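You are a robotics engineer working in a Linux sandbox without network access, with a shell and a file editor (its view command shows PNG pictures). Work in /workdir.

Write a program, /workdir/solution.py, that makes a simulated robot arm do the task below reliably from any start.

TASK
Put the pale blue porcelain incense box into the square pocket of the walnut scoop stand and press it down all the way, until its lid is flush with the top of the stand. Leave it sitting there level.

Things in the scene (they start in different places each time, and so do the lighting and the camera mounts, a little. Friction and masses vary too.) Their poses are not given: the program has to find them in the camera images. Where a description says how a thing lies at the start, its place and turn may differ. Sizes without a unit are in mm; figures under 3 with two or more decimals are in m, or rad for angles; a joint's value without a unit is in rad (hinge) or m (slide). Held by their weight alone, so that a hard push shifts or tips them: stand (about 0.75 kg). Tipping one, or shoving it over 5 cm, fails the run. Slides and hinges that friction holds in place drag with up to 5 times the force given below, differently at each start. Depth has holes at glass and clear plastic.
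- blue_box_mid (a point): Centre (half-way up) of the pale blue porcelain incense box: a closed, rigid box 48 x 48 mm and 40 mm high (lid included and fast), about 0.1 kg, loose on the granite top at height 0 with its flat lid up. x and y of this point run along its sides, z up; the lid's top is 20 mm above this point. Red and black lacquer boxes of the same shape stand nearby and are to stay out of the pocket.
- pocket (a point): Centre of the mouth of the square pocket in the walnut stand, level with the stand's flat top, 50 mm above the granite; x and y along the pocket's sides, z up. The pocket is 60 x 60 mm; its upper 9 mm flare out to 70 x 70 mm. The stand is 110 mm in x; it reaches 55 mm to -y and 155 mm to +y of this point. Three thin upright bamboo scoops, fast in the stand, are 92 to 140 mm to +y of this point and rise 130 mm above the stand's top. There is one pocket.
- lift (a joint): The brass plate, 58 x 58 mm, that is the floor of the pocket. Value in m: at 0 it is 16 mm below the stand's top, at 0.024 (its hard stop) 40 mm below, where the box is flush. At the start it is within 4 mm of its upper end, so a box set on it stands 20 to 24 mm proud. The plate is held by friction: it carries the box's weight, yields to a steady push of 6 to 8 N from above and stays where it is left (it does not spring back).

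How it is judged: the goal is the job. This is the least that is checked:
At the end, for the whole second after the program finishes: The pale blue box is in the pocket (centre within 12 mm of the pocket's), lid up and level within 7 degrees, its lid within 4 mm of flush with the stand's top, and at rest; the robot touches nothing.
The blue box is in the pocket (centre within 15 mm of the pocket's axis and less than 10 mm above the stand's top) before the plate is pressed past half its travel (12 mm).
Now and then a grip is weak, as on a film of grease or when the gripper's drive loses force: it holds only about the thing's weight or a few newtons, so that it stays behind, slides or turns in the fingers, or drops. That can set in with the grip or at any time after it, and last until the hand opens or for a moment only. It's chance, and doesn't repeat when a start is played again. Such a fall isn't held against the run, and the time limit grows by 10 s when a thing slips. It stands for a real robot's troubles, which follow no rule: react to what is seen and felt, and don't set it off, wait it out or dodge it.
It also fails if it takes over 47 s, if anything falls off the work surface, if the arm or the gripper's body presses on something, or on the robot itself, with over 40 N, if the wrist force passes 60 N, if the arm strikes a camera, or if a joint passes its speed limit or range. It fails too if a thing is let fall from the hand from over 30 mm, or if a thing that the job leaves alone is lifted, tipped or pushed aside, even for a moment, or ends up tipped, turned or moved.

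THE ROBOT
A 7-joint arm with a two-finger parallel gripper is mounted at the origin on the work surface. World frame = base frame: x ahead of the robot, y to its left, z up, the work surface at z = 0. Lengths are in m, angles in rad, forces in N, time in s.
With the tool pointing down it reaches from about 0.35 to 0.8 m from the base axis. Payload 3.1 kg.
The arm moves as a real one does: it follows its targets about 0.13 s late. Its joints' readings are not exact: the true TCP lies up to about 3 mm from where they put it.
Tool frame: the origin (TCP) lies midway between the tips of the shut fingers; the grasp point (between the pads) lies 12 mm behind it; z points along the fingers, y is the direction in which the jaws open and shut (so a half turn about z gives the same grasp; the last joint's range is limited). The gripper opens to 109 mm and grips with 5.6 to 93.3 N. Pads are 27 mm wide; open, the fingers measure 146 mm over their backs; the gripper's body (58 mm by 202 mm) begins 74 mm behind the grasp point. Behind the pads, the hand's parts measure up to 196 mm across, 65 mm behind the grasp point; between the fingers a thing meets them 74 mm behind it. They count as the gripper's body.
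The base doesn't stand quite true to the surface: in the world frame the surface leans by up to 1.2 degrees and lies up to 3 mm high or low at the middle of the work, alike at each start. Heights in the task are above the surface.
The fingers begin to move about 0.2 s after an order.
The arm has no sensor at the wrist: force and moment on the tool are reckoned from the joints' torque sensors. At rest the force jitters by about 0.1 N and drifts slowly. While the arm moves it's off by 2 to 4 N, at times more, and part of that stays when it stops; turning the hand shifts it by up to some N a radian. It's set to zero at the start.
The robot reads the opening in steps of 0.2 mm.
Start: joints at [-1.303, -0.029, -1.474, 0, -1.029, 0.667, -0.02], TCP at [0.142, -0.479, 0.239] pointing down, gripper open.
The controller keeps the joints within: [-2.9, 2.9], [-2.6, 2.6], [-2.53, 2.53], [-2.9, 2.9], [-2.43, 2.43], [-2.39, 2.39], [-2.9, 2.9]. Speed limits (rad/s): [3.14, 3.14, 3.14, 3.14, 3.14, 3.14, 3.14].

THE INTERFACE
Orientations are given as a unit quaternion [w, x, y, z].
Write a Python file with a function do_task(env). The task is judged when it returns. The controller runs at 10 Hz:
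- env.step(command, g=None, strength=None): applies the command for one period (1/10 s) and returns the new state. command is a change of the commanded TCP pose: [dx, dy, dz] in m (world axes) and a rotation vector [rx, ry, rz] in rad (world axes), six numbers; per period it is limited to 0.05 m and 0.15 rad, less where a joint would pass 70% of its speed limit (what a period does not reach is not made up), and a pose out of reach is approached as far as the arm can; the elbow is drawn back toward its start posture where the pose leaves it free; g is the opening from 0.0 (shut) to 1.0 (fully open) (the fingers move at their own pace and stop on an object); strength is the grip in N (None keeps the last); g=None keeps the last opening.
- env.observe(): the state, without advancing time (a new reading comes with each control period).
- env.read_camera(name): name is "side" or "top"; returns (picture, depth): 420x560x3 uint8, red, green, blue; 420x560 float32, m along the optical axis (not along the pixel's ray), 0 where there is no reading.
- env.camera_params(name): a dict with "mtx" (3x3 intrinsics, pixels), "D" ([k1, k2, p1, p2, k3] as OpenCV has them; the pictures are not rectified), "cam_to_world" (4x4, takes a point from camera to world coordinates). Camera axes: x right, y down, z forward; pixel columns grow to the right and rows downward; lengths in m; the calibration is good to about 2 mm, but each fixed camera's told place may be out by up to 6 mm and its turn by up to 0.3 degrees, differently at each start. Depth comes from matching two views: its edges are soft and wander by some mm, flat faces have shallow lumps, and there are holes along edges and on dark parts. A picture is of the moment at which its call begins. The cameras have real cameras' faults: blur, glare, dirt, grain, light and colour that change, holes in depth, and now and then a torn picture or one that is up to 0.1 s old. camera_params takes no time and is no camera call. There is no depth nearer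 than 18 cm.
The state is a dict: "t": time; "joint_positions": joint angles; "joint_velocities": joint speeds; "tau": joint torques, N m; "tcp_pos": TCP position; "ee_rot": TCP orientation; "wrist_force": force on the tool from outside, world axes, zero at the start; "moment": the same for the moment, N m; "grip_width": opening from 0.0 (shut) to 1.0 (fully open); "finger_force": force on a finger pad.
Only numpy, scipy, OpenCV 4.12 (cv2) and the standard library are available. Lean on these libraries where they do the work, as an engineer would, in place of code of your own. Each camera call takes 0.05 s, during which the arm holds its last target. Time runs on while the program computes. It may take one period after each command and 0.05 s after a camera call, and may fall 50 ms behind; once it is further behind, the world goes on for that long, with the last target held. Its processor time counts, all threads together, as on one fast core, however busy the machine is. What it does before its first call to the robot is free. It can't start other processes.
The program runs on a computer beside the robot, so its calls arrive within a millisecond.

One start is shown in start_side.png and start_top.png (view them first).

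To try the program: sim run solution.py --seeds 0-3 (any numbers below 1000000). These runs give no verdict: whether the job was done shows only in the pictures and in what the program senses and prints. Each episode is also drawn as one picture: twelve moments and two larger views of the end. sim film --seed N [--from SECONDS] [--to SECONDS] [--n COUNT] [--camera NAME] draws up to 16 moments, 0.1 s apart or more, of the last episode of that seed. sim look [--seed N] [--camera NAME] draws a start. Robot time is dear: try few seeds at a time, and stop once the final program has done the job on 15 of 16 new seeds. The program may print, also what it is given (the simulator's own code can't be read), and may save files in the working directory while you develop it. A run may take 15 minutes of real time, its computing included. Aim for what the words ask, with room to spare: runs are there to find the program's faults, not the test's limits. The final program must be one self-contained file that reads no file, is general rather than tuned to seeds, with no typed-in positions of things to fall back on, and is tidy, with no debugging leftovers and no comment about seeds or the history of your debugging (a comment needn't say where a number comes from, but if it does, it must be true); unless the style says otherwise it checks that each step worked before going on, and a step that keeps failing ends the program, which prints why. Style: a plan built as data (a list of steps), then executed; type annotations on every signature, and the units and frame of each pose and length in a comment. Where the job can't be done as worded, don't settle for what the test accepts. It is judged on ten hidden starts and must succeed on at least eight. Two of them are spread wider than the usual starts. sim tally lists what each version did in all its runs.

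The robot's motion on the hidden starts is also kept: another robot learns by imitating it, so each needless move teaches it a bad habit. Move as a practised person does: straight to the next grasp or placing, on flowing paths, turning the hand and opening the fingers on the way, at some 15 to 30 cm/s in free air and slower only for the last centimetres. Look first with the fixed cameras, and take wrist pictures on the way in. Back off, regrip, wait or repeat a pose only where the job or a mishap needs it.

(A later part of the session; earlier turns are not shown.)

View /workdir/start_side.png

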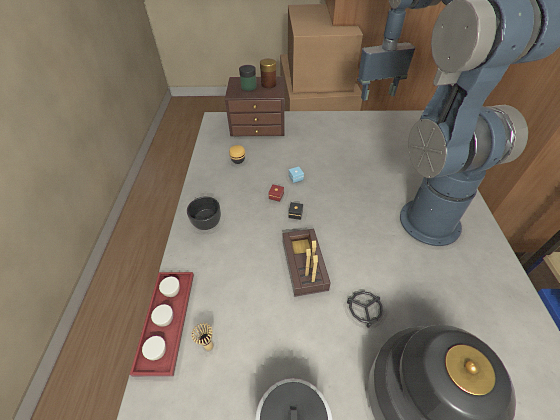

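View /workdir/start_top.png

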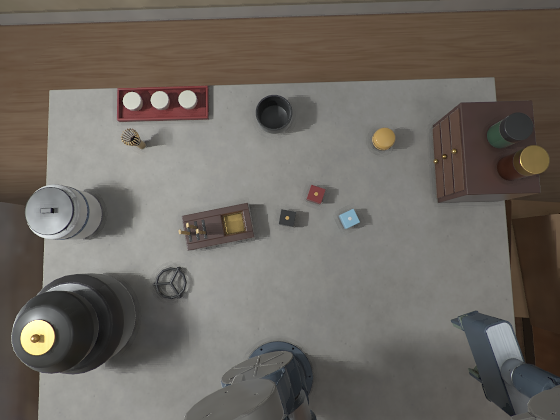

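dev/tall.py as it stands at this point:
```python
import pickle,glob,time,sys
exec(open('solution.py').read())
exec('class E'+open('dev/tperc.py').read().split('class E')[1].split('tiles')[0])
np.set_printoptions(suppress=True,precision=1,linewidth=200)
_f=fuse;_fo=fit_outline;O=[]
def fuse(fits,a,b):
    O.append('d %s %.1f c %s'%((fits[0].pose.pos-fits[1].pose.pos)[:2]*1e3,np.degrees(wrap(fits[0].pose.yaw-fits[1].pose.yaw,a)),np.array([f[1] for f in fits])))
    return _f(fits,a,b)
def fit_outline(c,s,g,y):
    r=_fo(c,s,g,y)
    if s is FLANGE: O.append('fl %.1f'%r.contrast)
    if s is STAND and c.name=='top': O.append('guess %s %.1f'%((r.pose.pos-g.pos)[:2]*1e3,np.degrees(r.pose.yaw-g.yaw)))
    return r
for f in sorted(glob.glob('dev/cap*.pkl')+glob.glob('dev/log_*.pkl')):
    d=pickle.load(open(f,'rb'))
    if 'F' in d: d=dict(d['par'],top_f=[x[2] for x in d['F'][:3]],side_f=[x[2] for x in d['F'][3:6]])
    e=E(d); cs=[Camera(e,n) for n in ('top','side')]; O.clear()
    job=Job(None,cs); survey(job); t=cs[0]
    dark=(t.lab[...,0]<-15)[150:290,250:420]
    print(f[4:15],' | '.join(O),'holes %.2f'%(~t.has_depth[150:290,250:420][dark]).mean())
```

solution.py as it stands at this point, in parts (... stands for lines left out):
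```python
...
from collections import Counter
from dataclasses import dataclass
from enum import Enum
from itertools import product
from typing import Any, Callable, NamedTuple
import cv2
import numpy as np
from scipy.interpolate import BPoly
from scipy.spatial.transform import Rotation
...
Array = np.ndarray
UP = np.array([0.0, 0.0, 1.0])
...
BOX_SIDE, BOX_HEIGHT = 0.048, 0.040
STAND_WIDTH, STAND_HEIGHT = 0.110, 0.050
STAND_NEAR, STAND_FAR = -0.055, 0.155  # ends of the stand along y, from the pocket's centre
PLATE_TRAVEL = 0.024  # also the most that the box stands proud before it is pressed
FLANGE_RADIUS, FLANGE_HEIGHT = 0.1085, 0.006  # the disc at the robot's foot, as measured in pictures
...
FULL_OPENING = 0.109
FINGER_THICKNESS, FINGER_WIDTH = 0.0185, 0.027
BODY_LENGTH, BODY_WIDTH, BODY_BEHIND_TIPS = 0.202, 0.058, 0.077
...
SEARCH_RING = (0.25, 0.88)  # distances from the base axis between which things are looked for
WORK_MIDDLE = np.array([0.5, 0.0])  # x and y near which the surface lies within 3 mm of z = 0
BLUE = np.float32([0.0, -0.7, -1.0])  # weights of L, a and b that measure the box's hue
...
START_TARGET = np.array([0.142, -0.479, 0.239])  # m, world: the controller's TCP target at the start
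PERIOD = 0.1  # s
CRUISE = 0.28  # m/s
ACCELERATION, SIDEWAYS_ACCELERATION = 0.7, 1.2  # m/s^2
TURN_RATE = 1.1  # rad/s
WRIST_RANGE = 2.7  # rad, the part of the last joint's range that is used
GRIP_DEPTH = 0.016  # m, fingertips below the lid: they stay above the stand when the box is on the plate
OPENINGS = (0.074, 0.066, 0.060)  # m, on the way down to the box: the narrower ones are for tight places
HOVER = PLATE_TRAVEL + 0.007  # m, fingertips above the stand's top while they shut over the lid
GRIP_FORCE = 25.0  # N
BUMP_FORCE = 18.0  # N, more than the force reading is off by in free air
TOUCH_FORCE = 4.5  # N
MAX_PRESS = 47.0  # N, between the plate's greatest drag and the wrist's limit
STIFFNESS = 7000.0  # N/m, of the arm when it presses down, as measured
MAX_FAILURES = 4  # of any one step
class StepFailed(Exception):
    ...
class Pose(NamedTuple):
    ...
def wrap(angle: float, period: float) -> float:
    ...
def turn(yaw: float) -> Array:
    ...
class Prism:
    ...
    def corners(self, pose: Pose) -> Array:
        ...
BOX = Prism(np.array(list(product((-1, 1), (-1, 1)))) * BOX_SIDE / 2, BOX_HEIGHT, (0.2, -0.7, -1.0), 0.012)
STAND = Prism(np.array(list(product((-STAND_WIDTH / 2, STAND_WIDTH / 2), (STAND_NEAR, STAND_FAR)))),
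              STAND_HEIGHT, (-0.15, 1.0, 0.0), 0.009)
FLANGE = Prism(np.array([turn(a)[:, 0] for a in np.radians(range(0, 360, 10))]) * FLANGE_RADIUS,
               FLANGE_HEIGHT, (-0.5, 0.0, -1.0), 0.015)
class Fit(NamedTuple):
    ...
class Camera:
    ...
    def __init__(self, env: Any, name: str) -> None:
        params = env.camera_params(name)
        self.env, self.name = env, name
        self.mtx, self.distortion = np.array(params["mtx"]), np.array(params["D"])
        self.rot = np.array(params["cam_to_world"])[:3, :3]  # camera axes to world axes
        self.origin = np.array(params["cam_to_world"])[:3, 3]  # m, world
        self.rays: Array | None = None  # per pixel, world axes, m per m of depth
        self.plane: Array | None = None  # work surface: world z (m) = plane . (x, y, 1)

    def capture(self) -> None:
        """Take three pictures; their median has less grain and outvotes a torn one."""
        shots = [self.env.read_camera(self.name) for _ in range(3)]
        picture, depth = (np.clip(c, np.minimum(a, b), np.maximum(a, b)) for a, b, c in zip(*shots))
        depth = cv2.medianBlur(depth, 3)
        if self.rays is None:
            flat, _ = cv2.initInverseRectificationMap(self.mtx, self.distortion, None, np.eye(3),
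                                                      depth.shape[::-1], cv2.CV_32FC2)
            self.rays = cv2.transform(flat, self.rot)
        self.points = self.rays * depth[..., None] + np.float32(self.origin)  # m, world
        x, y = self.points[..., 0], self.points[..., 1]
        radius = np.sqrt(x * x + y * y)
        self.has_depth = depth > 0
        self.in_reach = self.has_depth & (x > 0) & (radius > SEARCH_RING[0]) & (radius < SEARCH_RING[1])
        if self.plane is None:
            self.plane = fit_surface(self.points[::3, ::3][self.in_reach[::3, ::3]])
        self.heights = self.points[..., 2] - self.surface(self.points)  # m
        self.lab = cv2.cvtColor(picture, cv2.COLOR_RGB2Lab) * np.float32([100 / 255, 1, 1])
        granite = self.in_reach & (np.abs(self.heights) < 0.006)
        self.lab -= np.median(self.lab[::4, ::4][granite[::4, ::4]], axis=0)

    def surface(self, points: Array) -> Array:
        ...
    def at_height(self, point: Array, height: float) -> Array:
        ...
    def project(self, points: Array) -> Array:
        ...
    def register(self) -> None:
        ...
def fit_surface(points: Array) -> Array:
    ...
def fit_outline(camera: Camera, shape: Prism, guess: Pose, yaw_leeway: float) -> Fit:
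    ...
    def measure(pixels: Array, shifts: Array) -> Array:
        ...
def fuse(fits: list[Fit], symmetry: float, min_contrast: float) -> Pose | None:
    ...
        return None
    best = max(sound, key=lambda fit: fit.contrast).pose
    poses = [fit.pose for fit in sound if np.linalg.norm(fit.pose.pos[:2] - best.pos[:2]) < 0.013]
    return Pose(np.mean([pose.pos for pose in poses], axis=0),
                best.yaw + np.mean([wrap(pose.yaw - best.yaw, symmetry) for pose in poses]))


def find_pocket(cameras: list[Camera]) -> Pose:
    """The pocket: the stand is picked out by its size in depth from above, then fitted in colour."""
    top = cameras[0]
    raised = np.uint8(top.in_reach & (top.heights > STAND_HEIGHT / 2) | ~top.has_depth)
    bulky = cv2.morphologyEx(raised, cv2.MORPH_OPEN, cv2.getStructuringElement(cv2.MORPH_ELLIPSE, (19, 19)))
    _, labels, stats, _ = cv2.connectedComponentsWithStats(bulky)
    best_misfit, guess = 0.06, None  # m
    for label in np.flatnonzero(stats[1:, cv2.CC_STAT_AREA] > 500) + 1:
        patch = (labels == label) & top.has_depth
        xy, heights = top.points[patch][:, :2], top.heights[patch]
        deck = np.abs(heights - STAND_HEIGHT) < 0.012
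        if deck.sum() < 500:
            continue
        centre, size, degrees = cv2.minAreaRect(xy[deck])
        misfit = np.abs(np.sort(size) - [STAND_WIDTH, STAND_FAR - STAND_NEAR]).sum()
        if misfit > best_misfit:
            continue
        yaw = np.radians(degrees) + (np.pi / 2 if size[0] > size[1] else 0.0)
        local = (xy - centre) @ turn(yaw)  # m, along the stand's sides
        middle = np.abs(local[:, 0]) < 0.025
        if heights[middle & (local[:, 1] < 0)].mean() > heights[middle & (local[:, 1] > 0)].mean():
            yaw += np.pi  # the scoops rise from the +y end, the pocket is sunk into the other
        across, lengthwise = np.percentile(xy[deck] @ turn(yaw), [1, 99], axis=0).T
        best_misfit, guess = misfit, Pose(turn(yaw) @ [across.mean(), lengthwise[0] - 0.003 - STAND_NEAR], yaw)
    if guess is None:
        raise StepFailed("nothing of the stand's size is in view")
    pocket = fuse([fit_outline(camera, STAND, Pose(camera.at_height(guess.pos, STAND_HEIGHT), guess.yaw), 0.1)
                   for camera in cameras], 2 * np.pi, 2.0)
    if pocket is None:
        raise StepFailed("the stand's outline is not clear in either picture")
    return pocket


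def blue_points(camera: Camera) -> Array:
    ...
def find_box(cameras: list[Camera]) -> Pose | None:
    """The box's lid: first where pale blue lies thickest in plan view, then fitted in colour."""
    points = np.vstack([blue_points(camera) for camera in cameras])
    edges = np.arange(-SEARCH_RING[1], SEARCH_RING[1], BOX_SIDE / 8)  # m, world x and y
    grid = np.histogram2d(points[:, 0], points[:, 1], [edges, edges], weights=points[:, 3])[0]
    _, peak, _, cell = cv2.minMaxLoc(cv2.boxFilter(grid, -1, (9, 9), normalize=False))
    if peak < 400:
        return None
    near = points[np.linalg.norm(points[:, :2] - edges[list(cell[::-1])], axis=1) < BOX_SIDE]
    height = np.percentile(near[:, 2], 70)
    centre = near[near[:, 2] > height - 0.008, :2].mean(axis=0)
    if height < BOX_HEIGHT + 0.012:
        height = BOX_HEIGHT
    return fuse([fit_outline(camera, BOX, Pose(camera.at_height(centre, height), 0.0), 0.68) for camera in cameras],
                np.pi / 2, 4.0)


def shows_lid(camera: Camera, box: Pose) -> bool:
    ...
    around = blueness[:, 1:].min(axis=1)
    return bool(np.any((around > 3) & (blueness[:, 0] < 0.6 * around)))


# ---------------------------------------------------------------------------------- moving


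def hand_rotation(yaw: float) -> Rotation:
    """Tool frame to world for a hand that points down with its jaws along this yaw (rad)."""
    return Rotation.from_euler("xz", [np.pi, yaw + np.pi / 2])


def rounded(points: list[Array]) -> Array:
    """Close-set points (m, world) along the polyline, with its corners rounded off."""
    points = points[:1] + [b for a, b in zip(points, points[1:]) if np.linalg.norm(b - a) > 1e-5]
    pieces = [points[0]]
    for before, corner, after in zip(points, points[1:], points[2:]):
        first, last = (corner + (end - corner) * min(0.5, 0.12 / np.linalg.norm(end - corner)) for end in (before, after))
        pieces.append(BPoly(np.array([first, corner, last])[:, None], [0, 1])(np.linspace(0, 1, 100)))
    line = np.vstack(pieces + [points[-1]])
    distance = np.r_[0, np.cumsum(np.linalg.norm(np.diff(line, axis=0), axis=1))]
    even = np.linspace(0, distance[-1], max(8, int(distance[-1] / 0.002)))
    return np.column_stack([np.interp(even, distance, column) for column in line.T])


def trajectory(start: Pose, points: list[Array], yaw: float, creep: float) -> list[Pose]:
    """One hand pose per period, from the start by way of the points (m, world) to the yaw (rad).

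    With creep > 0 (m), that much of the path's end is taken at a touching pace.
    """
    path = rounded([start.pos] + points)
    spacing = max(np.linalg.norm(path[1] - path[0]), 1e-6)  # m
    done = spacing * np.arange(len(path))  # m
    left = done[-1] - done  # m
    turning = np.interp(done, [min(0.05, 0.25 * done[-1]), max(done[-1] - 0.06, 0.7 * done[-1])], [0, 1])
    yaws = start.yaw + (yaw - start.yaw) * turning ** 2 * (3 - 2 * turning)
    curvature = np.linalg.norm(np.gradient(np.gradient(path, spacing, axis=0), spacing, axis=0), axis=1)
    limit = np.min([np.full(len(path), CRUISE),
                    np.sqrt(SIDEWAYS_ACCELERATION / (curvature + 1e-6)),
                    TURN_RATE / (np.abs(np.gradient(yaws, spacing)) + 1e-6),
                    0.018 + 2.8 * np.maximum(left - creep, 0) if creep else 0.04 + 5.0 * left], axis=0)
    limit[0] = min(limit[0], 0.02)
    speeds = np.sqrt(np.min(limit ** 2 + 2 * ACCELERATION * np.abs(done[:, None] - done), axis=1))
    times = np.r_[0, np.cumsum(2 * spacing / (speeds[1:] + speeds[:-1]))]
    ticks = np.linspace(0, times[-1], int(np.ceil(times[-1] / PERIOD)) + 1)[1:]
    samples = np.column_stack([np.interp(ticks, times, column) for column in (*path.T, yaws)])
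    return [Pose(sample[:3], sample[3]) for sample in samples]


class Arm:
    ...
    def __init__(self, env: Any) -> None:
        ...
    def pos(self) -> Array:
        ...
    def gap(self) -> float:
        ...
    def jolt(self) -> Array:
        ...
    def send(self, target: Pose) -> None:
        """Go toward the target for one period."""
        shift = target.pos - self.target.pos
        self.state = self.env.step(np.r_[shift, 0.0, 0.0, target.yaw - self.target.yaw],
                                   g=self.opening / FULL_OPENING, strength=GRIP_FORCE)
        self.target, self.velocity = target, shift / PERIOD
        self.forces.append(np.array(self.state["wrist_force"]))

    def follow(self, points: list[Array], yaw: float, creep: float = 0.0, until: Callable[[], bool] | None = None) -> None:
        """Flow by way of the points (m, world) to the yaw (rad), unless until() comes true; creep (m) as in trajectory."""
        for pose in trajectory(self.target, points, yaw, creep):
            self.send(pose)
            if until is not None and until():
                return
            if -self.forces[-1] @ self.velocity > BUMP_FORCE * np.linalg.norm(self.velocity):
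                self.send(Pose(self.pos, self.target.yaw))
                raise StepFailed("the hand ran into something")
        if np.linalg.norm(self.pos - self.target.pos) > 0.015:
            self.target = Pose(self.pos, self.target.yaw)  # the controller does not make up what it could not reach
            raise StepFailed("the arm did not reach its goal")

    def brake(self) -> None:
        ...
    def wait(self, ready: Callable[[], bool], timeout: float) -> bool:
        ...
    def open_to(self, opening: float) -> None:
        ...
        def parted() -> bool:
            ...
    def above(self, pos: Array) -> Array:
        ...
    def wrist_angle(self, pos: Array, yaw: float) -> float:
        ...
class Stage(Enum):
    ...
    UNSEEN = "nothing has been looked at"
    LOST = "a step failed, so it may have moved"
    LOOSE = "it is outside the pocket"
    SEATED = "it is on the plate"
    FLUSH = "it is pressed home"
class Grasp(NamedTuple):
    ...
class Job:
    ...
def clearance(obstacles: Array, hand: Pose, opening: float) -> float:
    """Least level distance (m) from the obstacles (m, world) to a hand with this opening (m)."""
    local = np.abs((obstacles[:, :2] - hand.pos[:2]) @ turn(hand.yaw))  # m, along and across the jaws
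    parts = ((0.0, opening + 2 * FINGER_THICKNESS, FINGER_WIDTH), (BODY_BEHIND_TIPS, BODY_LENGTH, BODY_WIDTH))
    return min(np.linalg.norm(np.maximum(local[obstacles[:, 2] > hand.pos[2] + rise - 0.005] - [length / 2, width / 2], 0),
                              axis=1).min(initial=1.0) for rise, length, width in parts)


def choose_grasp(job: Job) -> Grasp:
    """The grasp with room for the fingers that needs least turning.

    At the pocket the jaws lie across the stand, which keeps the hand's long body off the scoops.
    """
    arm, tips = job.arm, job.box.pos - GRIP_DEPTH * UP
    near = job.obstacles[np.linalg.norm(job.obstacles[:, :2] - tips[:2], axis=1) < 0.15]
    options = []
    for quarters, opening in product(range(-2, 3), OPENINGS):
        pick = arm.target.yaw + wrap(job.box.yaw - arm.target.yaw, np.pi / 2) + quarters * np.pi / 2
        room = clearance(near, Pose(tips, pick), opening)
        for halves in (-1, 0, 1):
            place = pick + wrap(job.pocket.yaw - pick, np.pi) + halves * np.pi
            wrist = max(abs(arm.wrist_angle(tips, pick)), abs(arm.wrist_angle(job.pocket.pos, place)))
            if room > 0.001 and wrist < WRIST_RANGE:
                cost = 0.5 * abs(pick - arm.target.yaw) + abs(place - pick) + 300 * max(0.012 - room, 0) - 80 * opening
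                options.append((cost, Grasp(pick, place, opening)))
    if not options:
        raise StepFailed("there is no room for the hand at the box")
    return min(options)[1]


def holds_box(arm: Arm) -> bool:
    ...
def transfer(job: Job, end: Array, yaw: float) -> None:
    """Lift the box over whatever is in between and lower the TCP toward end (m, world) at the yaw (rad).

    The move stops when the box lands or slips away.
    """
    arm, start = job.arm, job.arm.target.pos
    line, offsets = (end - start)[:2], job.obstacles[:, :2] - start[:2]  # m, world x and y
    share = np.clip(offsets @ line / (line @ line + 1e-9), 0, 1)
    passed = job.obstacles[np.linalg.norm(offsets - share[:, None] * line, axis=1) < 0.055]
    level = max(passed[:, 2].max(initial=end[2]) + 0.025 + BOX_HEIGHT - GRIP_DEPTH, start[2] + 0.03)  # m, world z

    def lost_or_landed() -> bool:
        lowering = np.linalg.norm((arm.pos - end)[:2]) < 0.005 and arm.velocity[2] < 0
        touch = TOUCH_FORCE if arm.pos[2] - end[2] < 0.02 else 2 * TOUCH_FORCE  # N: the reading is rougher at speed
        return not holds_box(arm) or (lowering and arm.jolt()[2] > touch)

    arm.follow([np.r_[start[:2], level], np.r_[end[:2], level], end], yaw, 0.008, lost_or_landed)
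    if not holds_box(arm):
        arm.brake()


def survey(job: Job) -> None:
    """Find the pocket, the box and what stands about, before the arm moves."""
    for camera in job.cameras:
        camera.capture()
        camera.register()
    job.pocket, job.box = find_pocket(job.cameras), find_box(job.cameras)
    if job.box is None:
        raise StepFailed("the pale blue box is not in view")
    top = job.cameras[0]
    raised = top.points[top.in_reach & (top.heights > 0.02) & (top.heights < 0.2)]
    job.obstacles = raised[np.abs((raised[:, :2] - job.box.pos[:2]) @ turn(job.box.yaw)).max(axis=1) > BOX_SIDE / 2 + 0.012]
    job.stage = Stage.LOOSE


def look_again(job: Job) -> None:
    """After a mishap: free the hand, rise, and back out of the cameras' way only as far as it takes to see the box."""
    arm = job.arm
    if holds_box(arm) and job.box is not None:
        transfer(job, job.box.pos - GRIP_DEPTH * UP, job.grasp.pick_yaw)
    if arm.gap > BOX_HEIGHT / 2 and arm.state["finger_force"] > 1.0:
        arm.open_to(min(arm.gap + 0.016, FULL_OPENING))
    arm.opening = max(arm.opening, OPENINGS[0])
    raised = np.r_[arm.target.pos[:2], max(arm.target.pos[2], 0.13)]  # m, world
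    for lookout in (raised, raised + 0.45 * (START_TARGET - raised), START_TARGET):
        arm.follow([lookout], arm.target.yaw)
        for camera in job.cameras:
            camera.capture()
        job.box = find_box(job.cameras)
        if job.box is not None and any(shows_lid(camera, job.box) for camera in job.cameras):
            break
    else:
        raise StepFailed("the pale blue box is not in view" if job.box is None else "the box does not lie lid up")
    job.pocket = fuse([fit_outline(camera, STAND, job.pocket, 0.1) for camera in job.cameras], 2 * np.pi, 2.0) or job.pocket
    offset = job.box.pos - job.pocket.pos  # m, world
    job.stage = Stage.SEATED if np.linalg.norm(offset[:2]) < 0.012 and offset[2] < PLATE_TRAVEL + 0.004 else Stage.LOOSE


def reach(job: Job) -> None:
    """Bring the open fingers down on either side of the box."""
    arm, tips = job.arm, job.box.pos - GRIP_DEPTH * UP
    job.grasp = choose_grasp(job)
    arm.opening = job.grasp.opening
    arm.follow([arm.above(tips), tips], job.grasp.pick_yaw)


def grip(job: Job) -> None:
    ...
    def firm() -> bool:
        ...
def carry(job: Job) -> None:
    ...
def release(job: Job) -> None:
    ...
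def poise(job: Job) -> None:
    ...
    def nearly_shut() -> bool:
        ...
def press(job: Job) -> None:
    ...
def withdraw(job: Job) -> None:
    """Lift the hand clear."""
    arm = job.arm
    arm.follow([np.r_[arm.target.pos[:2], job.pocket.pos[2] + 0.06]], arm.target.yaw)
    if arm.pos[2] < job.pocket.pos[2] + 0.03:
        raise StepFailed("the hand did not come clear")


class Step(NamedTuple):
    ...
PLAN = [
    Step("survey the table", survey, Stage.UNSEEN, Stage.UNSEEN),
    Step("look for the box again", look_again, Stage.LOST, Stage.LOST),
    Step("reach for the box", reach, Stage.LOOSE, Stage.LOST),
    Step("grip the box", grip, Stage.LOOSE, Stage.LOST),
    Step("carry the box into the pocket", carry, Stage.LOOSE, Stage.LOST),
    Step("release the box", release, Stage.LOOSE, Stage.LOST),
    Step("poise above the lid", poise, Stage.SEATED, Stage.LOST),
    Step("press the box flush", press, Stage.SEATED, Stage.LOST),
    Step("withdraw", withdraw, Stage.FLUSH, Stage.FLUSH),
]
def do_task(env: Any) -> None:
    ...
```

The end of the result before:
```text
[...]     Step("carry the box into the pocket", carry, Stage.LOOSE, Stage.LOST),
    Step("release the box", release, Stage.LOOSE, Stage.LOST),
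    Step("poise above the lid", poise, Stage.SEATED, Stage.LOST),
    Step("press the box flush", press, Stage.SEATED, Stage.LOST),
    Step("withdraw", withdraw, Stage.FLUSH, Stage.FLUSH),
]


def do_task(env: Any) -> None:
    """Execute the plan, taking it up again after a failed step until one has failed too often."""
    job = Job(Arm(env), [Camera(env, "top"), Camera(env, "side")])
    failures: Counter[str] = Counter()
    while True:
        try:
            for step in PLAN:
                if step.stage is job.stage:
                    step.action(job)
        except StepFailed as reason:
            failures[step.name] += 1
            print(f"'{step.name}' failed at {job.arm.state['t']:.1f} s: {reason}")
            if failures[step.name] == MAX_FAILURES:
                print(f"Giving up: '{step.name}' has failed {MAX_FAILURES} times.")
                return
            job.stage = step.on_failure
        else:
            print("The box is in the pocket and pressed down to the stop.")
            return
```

```bash
cd /workdir; python - <<'E'
s=open('solution.py').read()
def R(a,b):
    global s
    assert s.count(a)==1,a
    s=s.replace(a,b)
a=s.index('def hand_rotation'); b=s.index('def rounded'); s=s[:a]+s[b:]
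R('''        first, last = (corner + (end - corner) * min(0.5, 0.12 / np.linalg.norm(end - corner)) for end in (before, after))
''','''        legs = (before - corner, after - corner)
        first, last = (corner + leg * min(0.5, 0.12 / np.linalg.norm(leg)) for leg in legs)  # at most 0.12 m back
''')
R('''creep: float = 0.0, until: Callable[[], bool] | None = None) -> None:
        """Flow by way of the points (m, world) to the yaw (rad), unless until() comes true; creep (m) as in trajectory."""''','''creep: float = 0.0,
               until: Callable[[], bool] | None = None) -> None:
        """Flow by way of the points (m, world) to the yaw (rad), the last creep (m) slowly, or until told to stop."""''')
R('''    return min(np.linalg.norm(np.maximum(local[obstacles[:, 2] > hand.pos[2] + rise - 0.005] - [length / 2, width / 2], 0),
                              axis=1).min(initial=1.0) for rise, length, width in parts)
''','''    least = 1.0  # m
    for rise, length, width in parts:  # m, tool frame: the fingers, then the body
        tall = local[obstacles[:, 2] > hand.pos[2] + rise - 0.005]
        least = np.linalg.norm(np.maximum(tall - [length / 2, width / 2], 0), axis=1).min(initial=least)
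    return least
''')
R('''    raised = top.points[top.in_reach & (top.heights > 0.02) & (top.heights < 0.2)]
    job.obstacles = raised[np.abs((raised[:, :2] - job.box.pos[:2]) @ turn(job.box.yaw)).max(axis=1) > BOX_SIDE / 2 + 0.012]
''','''    raised = top.points[top.in_reach & (top.heights > 0.02) & (top.heights < 0.2)]  # m, world; the hand is higher
    local = (raised[:, :2] - job.box.pos[:2]) @ turn(job.box.yaw)  # m, box frame
    job.obstacles = raised[np.abs(local).max(axis=1) > BOX_SIDE / 2 + 0.012]
''')
R('''    job.pocket = fuse([fit_outline(camera, STAND, job.pocket, 0.1) for camera in job.cameras], 2 * np.pi, 2.0) or job.pocket
''','''    job.pocket = fit_pocket(job.cameras, job.pocket) or job.pocket
''')
R('''    pocket = fuse([fit_outline(camera, STAND, Pose(camera.at_height(guess.pos, STAND_HEIGHT), guess.yaw), 0.1)
                   for camera in cameras], 2 * np.pi, 2.0)
''','''    pocket = fit_pocket(cameras, guess)
''')
R('''def find_pocket(''','''def fit_pocket(cameras: list[Camera], guess: Pose) -> Pose | None:
    """The pocket, from the stand's outline near the guess."""
    return fuse([fit_outline(camera, STAND, Pose(camera.at_height(guess.pos, STAND_HEIGHT), guess.yaw), 0.1)
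                 for camera in cameras], 2 * np.pi, 2.0)


def find_pocket(''')
R('''        best_misfit, guess = misfit, Pose(turn(yaw) @ [across.mean(), lengthwise[0] - 0.003 - STAND_NEAR], yaw)
''','''        near_end = lengthwise[0] - 0.003  # m, along the stand's y; the depth's soft edge hides the last of the deck
        mouth = top.at_height(turn(yaw) @ [across.mean(), near_end - STAND_NEAR], STAND_HEIGHT)  # m, world
        best_misfit, guess = misfit, Pose(mouth, yaw)
''')
R("if holds_box(arm) and job.box is not None:\n","if holds_box(arm):  # it is put back rather than let fall\n")
R("    height = np.percentile(near[:, 2], 70)\n","    height = np.percentile(near[:, 2], 70)  # m\n")
R("height - 0.008, :2].mean(axis=0)\n","height - 0.008, :2].mean(axis=0)  # m, world x and y\n")
R("        height = BOX_HEIGHT\n","        height = BOX_HEIGHT  # it stands on the granite\n")
R("        self.env, self.name = env, name\n","        self.env, self.name = env, name\n")
R("    arm, tips = job.arm, job.box.pos - GRIP_DEPTH * UP\n    near","    arm, tips = job.arm, job.box.pos - GRIP_DEPTH * UP  # m, world\n    near")
R("    arm, tips = job.arm, job.box.pos - GRIP_DEPTH * UP\n    job.grasp","    arm, tips = job.arm, job.box.pos - GRIP_DEPTH * UP  # m, world\n    job.grasp")
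R("    arm, start = job.arm, job.arm.target.pos\n","    arm, start = job.arm, job.arm.target.pos  # m, world\n")
R("else 0.04 + 5.0 * left], axis=0)","else 0.04 + 5.0 * left], axis=0)  # m/s")
R("+ 1e-6))","+ 1e-6))") if 0 else None
R("np.float32([100 / 255, 1, 1])\n","np.float32([100 / 255, 1, 1])  # less the granite's\n")
R("        self.lab = cv2.cvtColor(picture, cv2.COLOR_RGB2Lab) * np.float32([100 / 255, 1, 1])  # less the granite's\n","        lab = cv2.cvtColor(picture, cv2.COLOR_RGB2Lab) * np.float32([100 / 255, 1, 1])\n")
R("        self.lab -= np.median(self.lab[::4, ::4][granite[::4, ::4]], axis=0)\n","        self.lab = lab - np.median(lab[::4, ::4][granite[::4, ::4]], axis=0)  # colour relative to the granite's\n")
R('''    if arm.pos[2] < job.pocket.pos[2] + 0.03:
        raise StepFailed("the hand did not come clear")
''','')
R('"""Lift the hand clear."""','"""Lift the hand clear; the move itself checks that it got there."""')
open('solution.py','w').write(s)
E
awk 'length>120{print FILENAME":"FNR": "length}' solution.py; sed -n 295,345p solution.py; python dev/tall.py | cut -c1-120 | head -3; sim run solution.py --seeds 100-107 | grep -v drawn
```

```text
    around = blueness[:, 1:].min(axis=1)
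    return bool(np.any((around > 3) & (blueness[:, 0] < 0.6 * around)))


# ---------------------------------------------------------------------------------- moving


def rounded(points: list[Array]) -> Array:
    """Close-set points (m, world) along the polyline, with its corners rounded off."""
    points = points[:1] + [b for a, b in zip(points, points[1:]) if np.linalg.norm(b - a) > 1e-5]
    pieces = [points[0]]
    for before, corner, after in zip(points, points[1:], points[2:]):
        legs = (before - corner, after - corner)
        first, last = (corner + leg * min(0.5, 0.12 / np.linalg.norm(leg)) for leg in legs)  # at most 0.12 m back
        pieces.append(BPoly(np.array([first, corner, last])[:, None], [0, 1])(np.linspace(0, 1, 100)))
    line = np.vstack(pieces + [points[-1]])
    distance = np.r_[0, np.cumsum(np.linalg.norm(np.diff(line, axis=0), axis=1))]
    even = np.linspace(0, distance[-1], max(8, int(distance[-1] / 0.002)))
    return np.column_stack([np.interp(even, distance, column) for column in line.T])


def trajectory(start: Pose, points: list[Array], yaw: float, creep: float) -> list[Pose]:
    """One hand pose per period, from the start by way of the points (m, world) to the yaw (rad).

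    With creep > 0 (m), that much of the path's end is taken at a touching pace.
    """
    path = rounded([start.pos] + points)
    spacing = max(np.linalg.norm(path[1] - path[0]), 1e-6)  # m
    done = spacing * np.arange(len(path))  # m
    left = done[-1] - done  # m
    turning = np.interp(done, [min(0.05, 0.25 * done[-1]), max(done[-1] - 0.06, 0.7 * done[-1])], [0, 1])
    yaws = start.yaw + (yaw - start.yaw) * turning ** 2 * (3 - 2 * turning)
    curvature = np.linalg.norm(np.gradient(np.gradient(path, spacing, axis=0), spacing, axis=0), axis=1)
    limit = np.min([np.full(len(path), CRUISE),
                    np.sqrt(SIDEWAYS_ACCELERATION / (curvature + 1e-6)),
                    TURN_RATE / (np.abs(np.gradient(yaws, spacing)) + 1e-6),
                    0.018 + 2.8 * np.maximum(left - creep, 0) if creep else 0.04 + 5.0 * left], axis=0)  # m/s
    limit[0] = min(limit[0], 0.02)
    speeds = np.sqrt(np.min(limit ** 2 + 2 * ACCELERATION * np.abs(done[:, None] - done), axis=1))
    times = np.r_[0, np.cumsum(2 * spacing / (speeds[1:] + speeds[:-1]))]
    ticks = np.linspace(0, times[-1], int(np.ceil(times[-1] / PERIOD)) + 1)[1:]
    samples = np.column_stack([np.interp(ticks, times, column) for column in (*path.T, yaws)])
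    return [Pose(sample[:3], sample[3]) for sample in samples]


class Arm:
    """The arm and hand, driven by absolute targets."""

    def __init__(self, env: Any) -> None:
        self.env, self.state = env, env.observe()
        jaws = Rotation.from_quat(self.state["ee_rot"], scalar_first=True).apply([0, 1, 0])
cap0_74178. fl 7.1 | fl 10.6 | guess [-1.3  0.3] -1.2 | d [3.4 1.5] -0.1 c [4.9 6.4] | d [ 2.6 -2.4] 0.0 c [13.4 15.8] h
cap1_51587. fl 8.7 | fl 12.8 | guess [ 1.3 -1.3] 1.7 | d [ 3.2 -1.7] -0.2 c [3.8 6.4] | d [ 3.2 -4.5] -0.1 c [16.  14.4]
cap2_13097. fl 8.9 | fl 13.4 | guess [0.8 1.7] 0.5 | d [0.3 1. ] 0.0 c [6.5 9.1] | d [1.5 0.6] -0.8 c [16.  13.1] holes 
seed 100: ran (12.4 s, 0.2 s of it while the program computed)
  peaks (forces smoothed over 0.04 s; joint_speed as a share of its limit): {'wrist_N': 26.2, 'joint_speed': 0.25}
  printed:
    The box is in the pocket and pressed down to the stop.
seed 101: ran (11.1 s, 0.2 s of it while the program computed)
  peaks (forces smoothed over 0.04 s; joint_speed as a share of its limit): {'wrist_N': 27.15, 'joint_speed': 0.42}
  printed:
    The box is in the pocket and pressed down to the stop.
seed 102: ran (11.42 s, 0.23 s of it while the program computed)
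  peaks (forces smoothed over 0.04 s; joint_speed as a share of its limit): {'wrist_N': 27.29, 'joint_speed': 0.44}
  printed:
    The box is in the pocket and pressed down to the stop.
seed 103: ran (11.62 s, 0.23 s of it while the program computed)
  peaks (forces smoothed over 0.04 s; joint_speed as a share of its limit): {'wrist_N': 26.78, 'joint_speed': 0.29}
  printed:
    The box is in the pocket and pressed down to the stop.
seed 104: ran (11.42 s, 0.22 s of it while the program computed)
  peaks (forces smoothed over 0.04 s; joint_speed as a share of its limit): {'wrist_N': 25.16, 'joint_speed': 0.49}
  printed:
    The box is in the pocket and pressed down to the stop.
seed 105: ran (12.11 s, 0.21 s of it while the program computed)
  peaks (forces smoothed over 0.04 s; joint_speed as a share of its limit): {'wrist_N': 22.17, 'joint_speed': 0.27}
  printed:
    The box is in the pocket and pressed down to the stop.
seed 106: ran (11.39 s, 0.19 s of it while the program computed)
  peaks (forces smoothed over 0.04 s; joint_speed as a share of its limit): {'wrist_N': 20.45, 'joint_speed': 0.41}
  printed:
    The box is in the pocket and pressed down to the stop.
seed 107: ran (10.95 s, 0.15 s of it while the program computed)
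  peaks (forces smoothed over 0.04 s; joint_speed as a share of its limit): {'wrist_N': 24.27, 'joint_speed': 0.44}
  printed:
    The box is in the pocket and pressed down to the stop.
8 run
```

```bash
cd /workdir; python -W error -c "
from solution import *
p=np.array([.5,0,.13]); print(trajectory(Pose(p,0.3),[p.copy()],0.3,0))"; sim run solution.py --seeds 108-115 | grep -v drawn; sim tally | tail -2; python - <<'E'
import cv2,glob,numpy as np
T=[]
for s in range(100,116):
    f=cv2.imread(glob.glob(f'pics/film_*_{s}.png')[0])[-450:,600:]
    t=cv2.resize(f[130:370,170:410],None,fx=2,fy=2,interpolation=cv2.INTER_CUBIC); cv2.putText(t,str(s),(5,25),0,.8,(0,255,255),2); T.append(t)
cv2.imwrite('dev/a.png',np.vstack([np.hstack(T[i:i+4]) for i in range(0,16,4)]))
E
```

View /workdir/dev/a.png

```text
[Pose(pos=array([0.5 , 0.  , 0.13]), yaw=np.float64(0.3))]
seed 108: ran (11.41 s, 0.21 s of it while the program computed)
  peaks (forces smoothed over 0.04 s; joint_speed as a share of its limit): {'wrist_N': 23.89, 'joint_speed': 0.39}
  printed:
    The box is in the pocket and pressed down to the stop.
seed 109: ran (11.4 s, 0.2 s of it while the program computed)
  peaks (forces smoothed over 0.04 s; joint_speed as a share of its limit): {'wrist_N': 25.44, 'joint_speed': 0.35}
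  printed:
    The box is in the pocket and pressed down to the stop.
seed 110: ran (11.51 s, 0.21 s of it while the program computed)
  peaks (forces smoothed over 0.04 s; joint_speed as a share of its limit): {'wrist_N': 23.84, 'joint_speed': 0.26}
  printed:
    The box is in the pocket and pressed down to the stop.
seed 111: ran (10.99 s, 0.19 s of it while the program computed)
  peaks (forces smoothed over 0.04 s; joint_speed as a share of its limit): {'wrist_N': 25.9, 'joint_speed': 0.4}
  printed:
    The box is in the pocket and pressed down to the stop.
seed 112: ran (11.8 s, 0.2 s of it while the program computed)
  peaks (forces smoothed over 0.04 s; joint_speed as a share of its limit): {'wrist_N': 22.42, 'joint_speed': 0.31}
  printed:
    The box is in the pocket and pressed down to the stop.
seed 113: ran (11.21 s, 0.21 s of it while the program computed)
  peaks (forces smoothed over 0.04 s; joint_speed as a share of its limit): {'wrist_N': 20.6, 'joint_speed': 0.43}
  printed:
    The box is in the pocket and pressed down to the stop.
seed 114: ran (11.6 s, 0.2 s of it while the program computed)
  peaks (forces smoothed over 0.04 s; joint_speed as a share of its limit): {'wrist_N': 24.31, 'joint_speed': 0.25}
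  printed:
    The box is in the pocket and pressed down to the stop.
seed 115: ran (11.39 s, 0.19 s of it while the program computed)
  peaks (forces smoothed over 0.04 s; joint_speed as a share of its limit): {'wrist_N': 24.41, 'joint_speed': 0.33}
  printed:
    The box is in the pocket and pressed down to the stop.
8 run
version 10, dev/inj.py: 1 runs, on seeds 16; peak wrist force 27 N, highest fall 12 mm, largest shift of a thing to be left alone 0 mm
version 11, solution.py as it stands: 16 runs, on seeds 100-115; peak wrist force 27 N, highest fall 0 mm, largest shift of a thing to be left alone 0 mm
```

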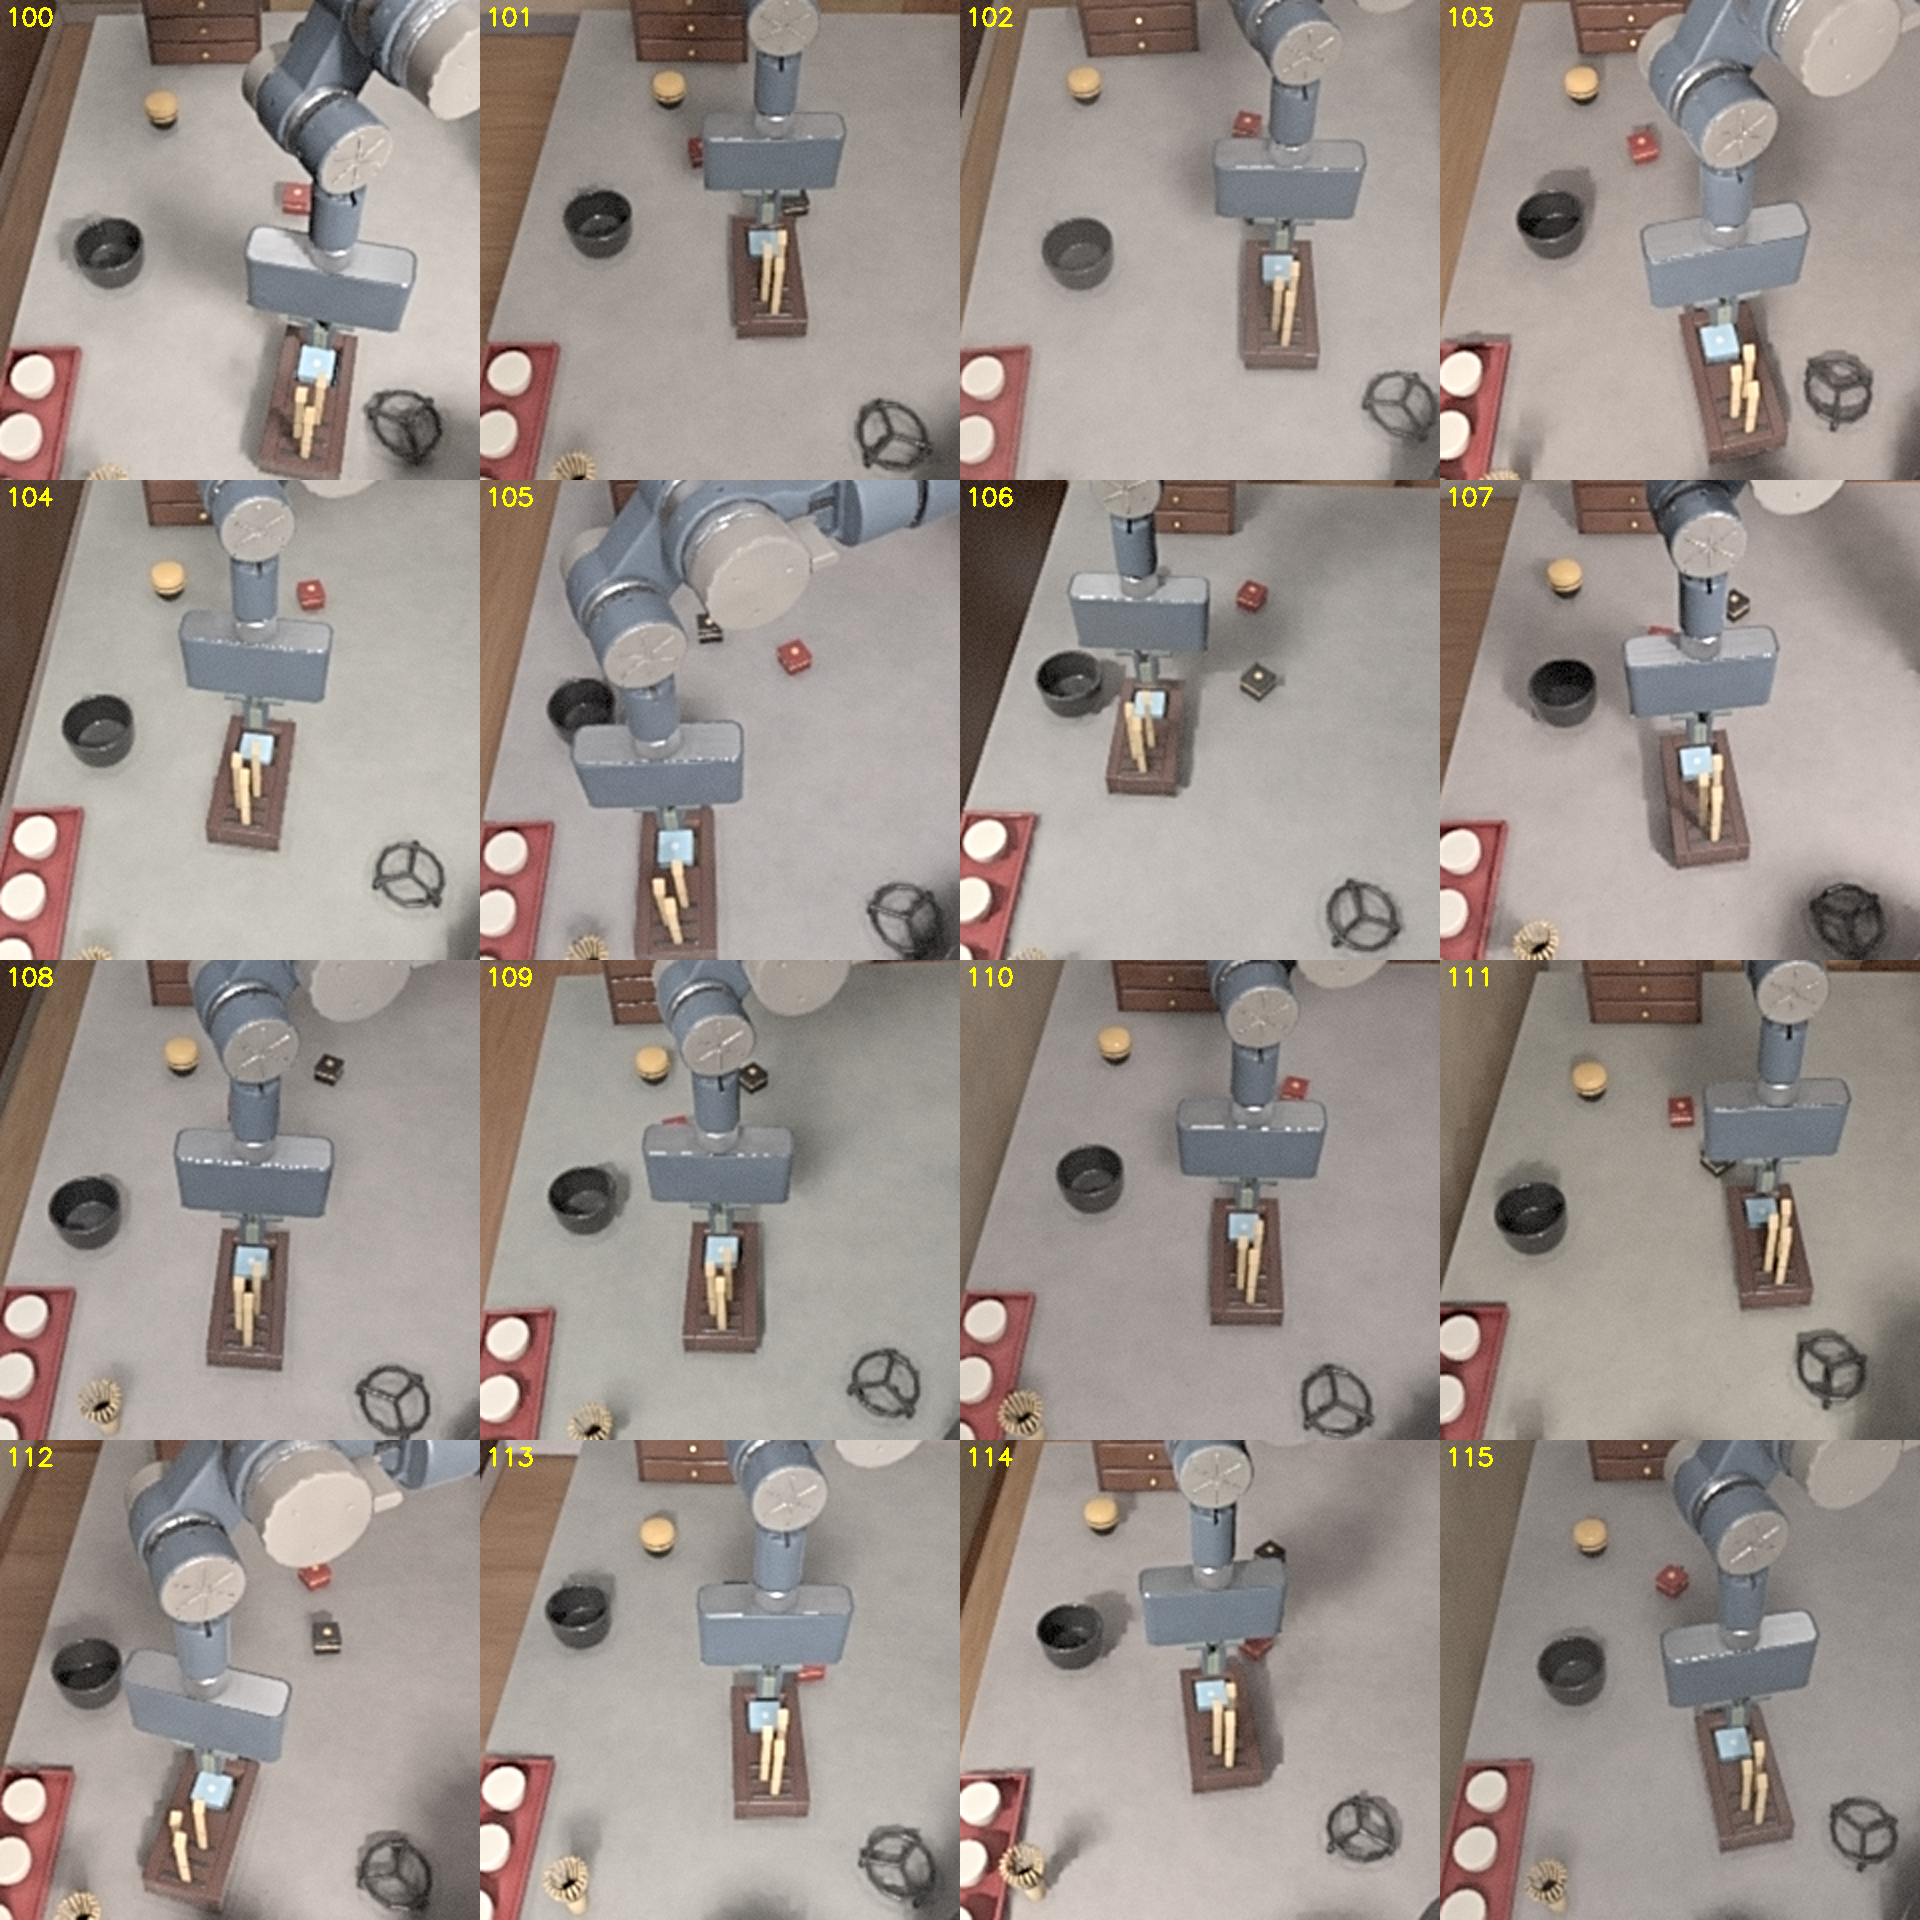

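```bash
cd /workdir; cat > dev/treplay.py <<'E'
import pickle,glob,sys
sys.path.insert(0,'.')
from solution import *
class Env:
    def __init__(s,d): s.d=d; s.i=0; s.p=START_TARGET.copy(); s.g=1.; s.st=d['L'][0][2]
    def camera_params(s,n): return s.d['par'][n]
    def read_camera(s,n):
        F=s.d['F']; i=s.i if s.i<len(F) else len(F)-6+s.i%6; s.i+=1; return F[i][2]
    def observe(s): return dict(s.st,tcp_pos=s.p.copy(),grip_width=s.g,wrist_force=np.zeros(3))
    def step(s,c,g=None,strength=None): s.p=s.p+c[:3]; s.g=g; return s.observe()
for f in sorted(glob.glob('dev/log_*.pkl')):
    d=pickle.load(open(f,'rb'))
    if len(d['F'])==6: continue
    e=Env(d); j=Job(Arm(e),[Camera(e,'top'),Camera(e,'side')]); survey(j); reach(j)
    try:
        look_again(j); (reach if j.stage is Stage.LOOSE else poise)(j); print(f,j.stage.name,j.box.pos.round(3))
    except StepFailed as x: print(f,'->',x)
E
python dev/treplay.py; rm -rf __pycache__; sim tally | tail -1
```

```text
dev/log_414_126.pkl LOOSE [ 0.621 -0.225  0.043]
dev/log_476_202.pkl -> the box does not lie lid up
dev/log_503_173.pkl SEATED [0.504 0.178 0.07 ]
dev/log_510_38.pkl -> the box does not lie lid up
dev/log_570_214.pkl LOOSE [0.492 0.048 0.04 ]
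dev/log_591_128.pkl LOOSE [ 0.371 -0.317  0.043]
dev/log_604_245.pkl LOOSE [0.597 0.204 0.087]
dev/log_613_188.pkl SEATED [0.608 0.192 0.068]
version 11, solution.py as it stands: 16 runs, on seeds 100-115; peak wrist force 27 N, highest fall 0 mm, largest shift of a thing to be left alone 0 mm
```

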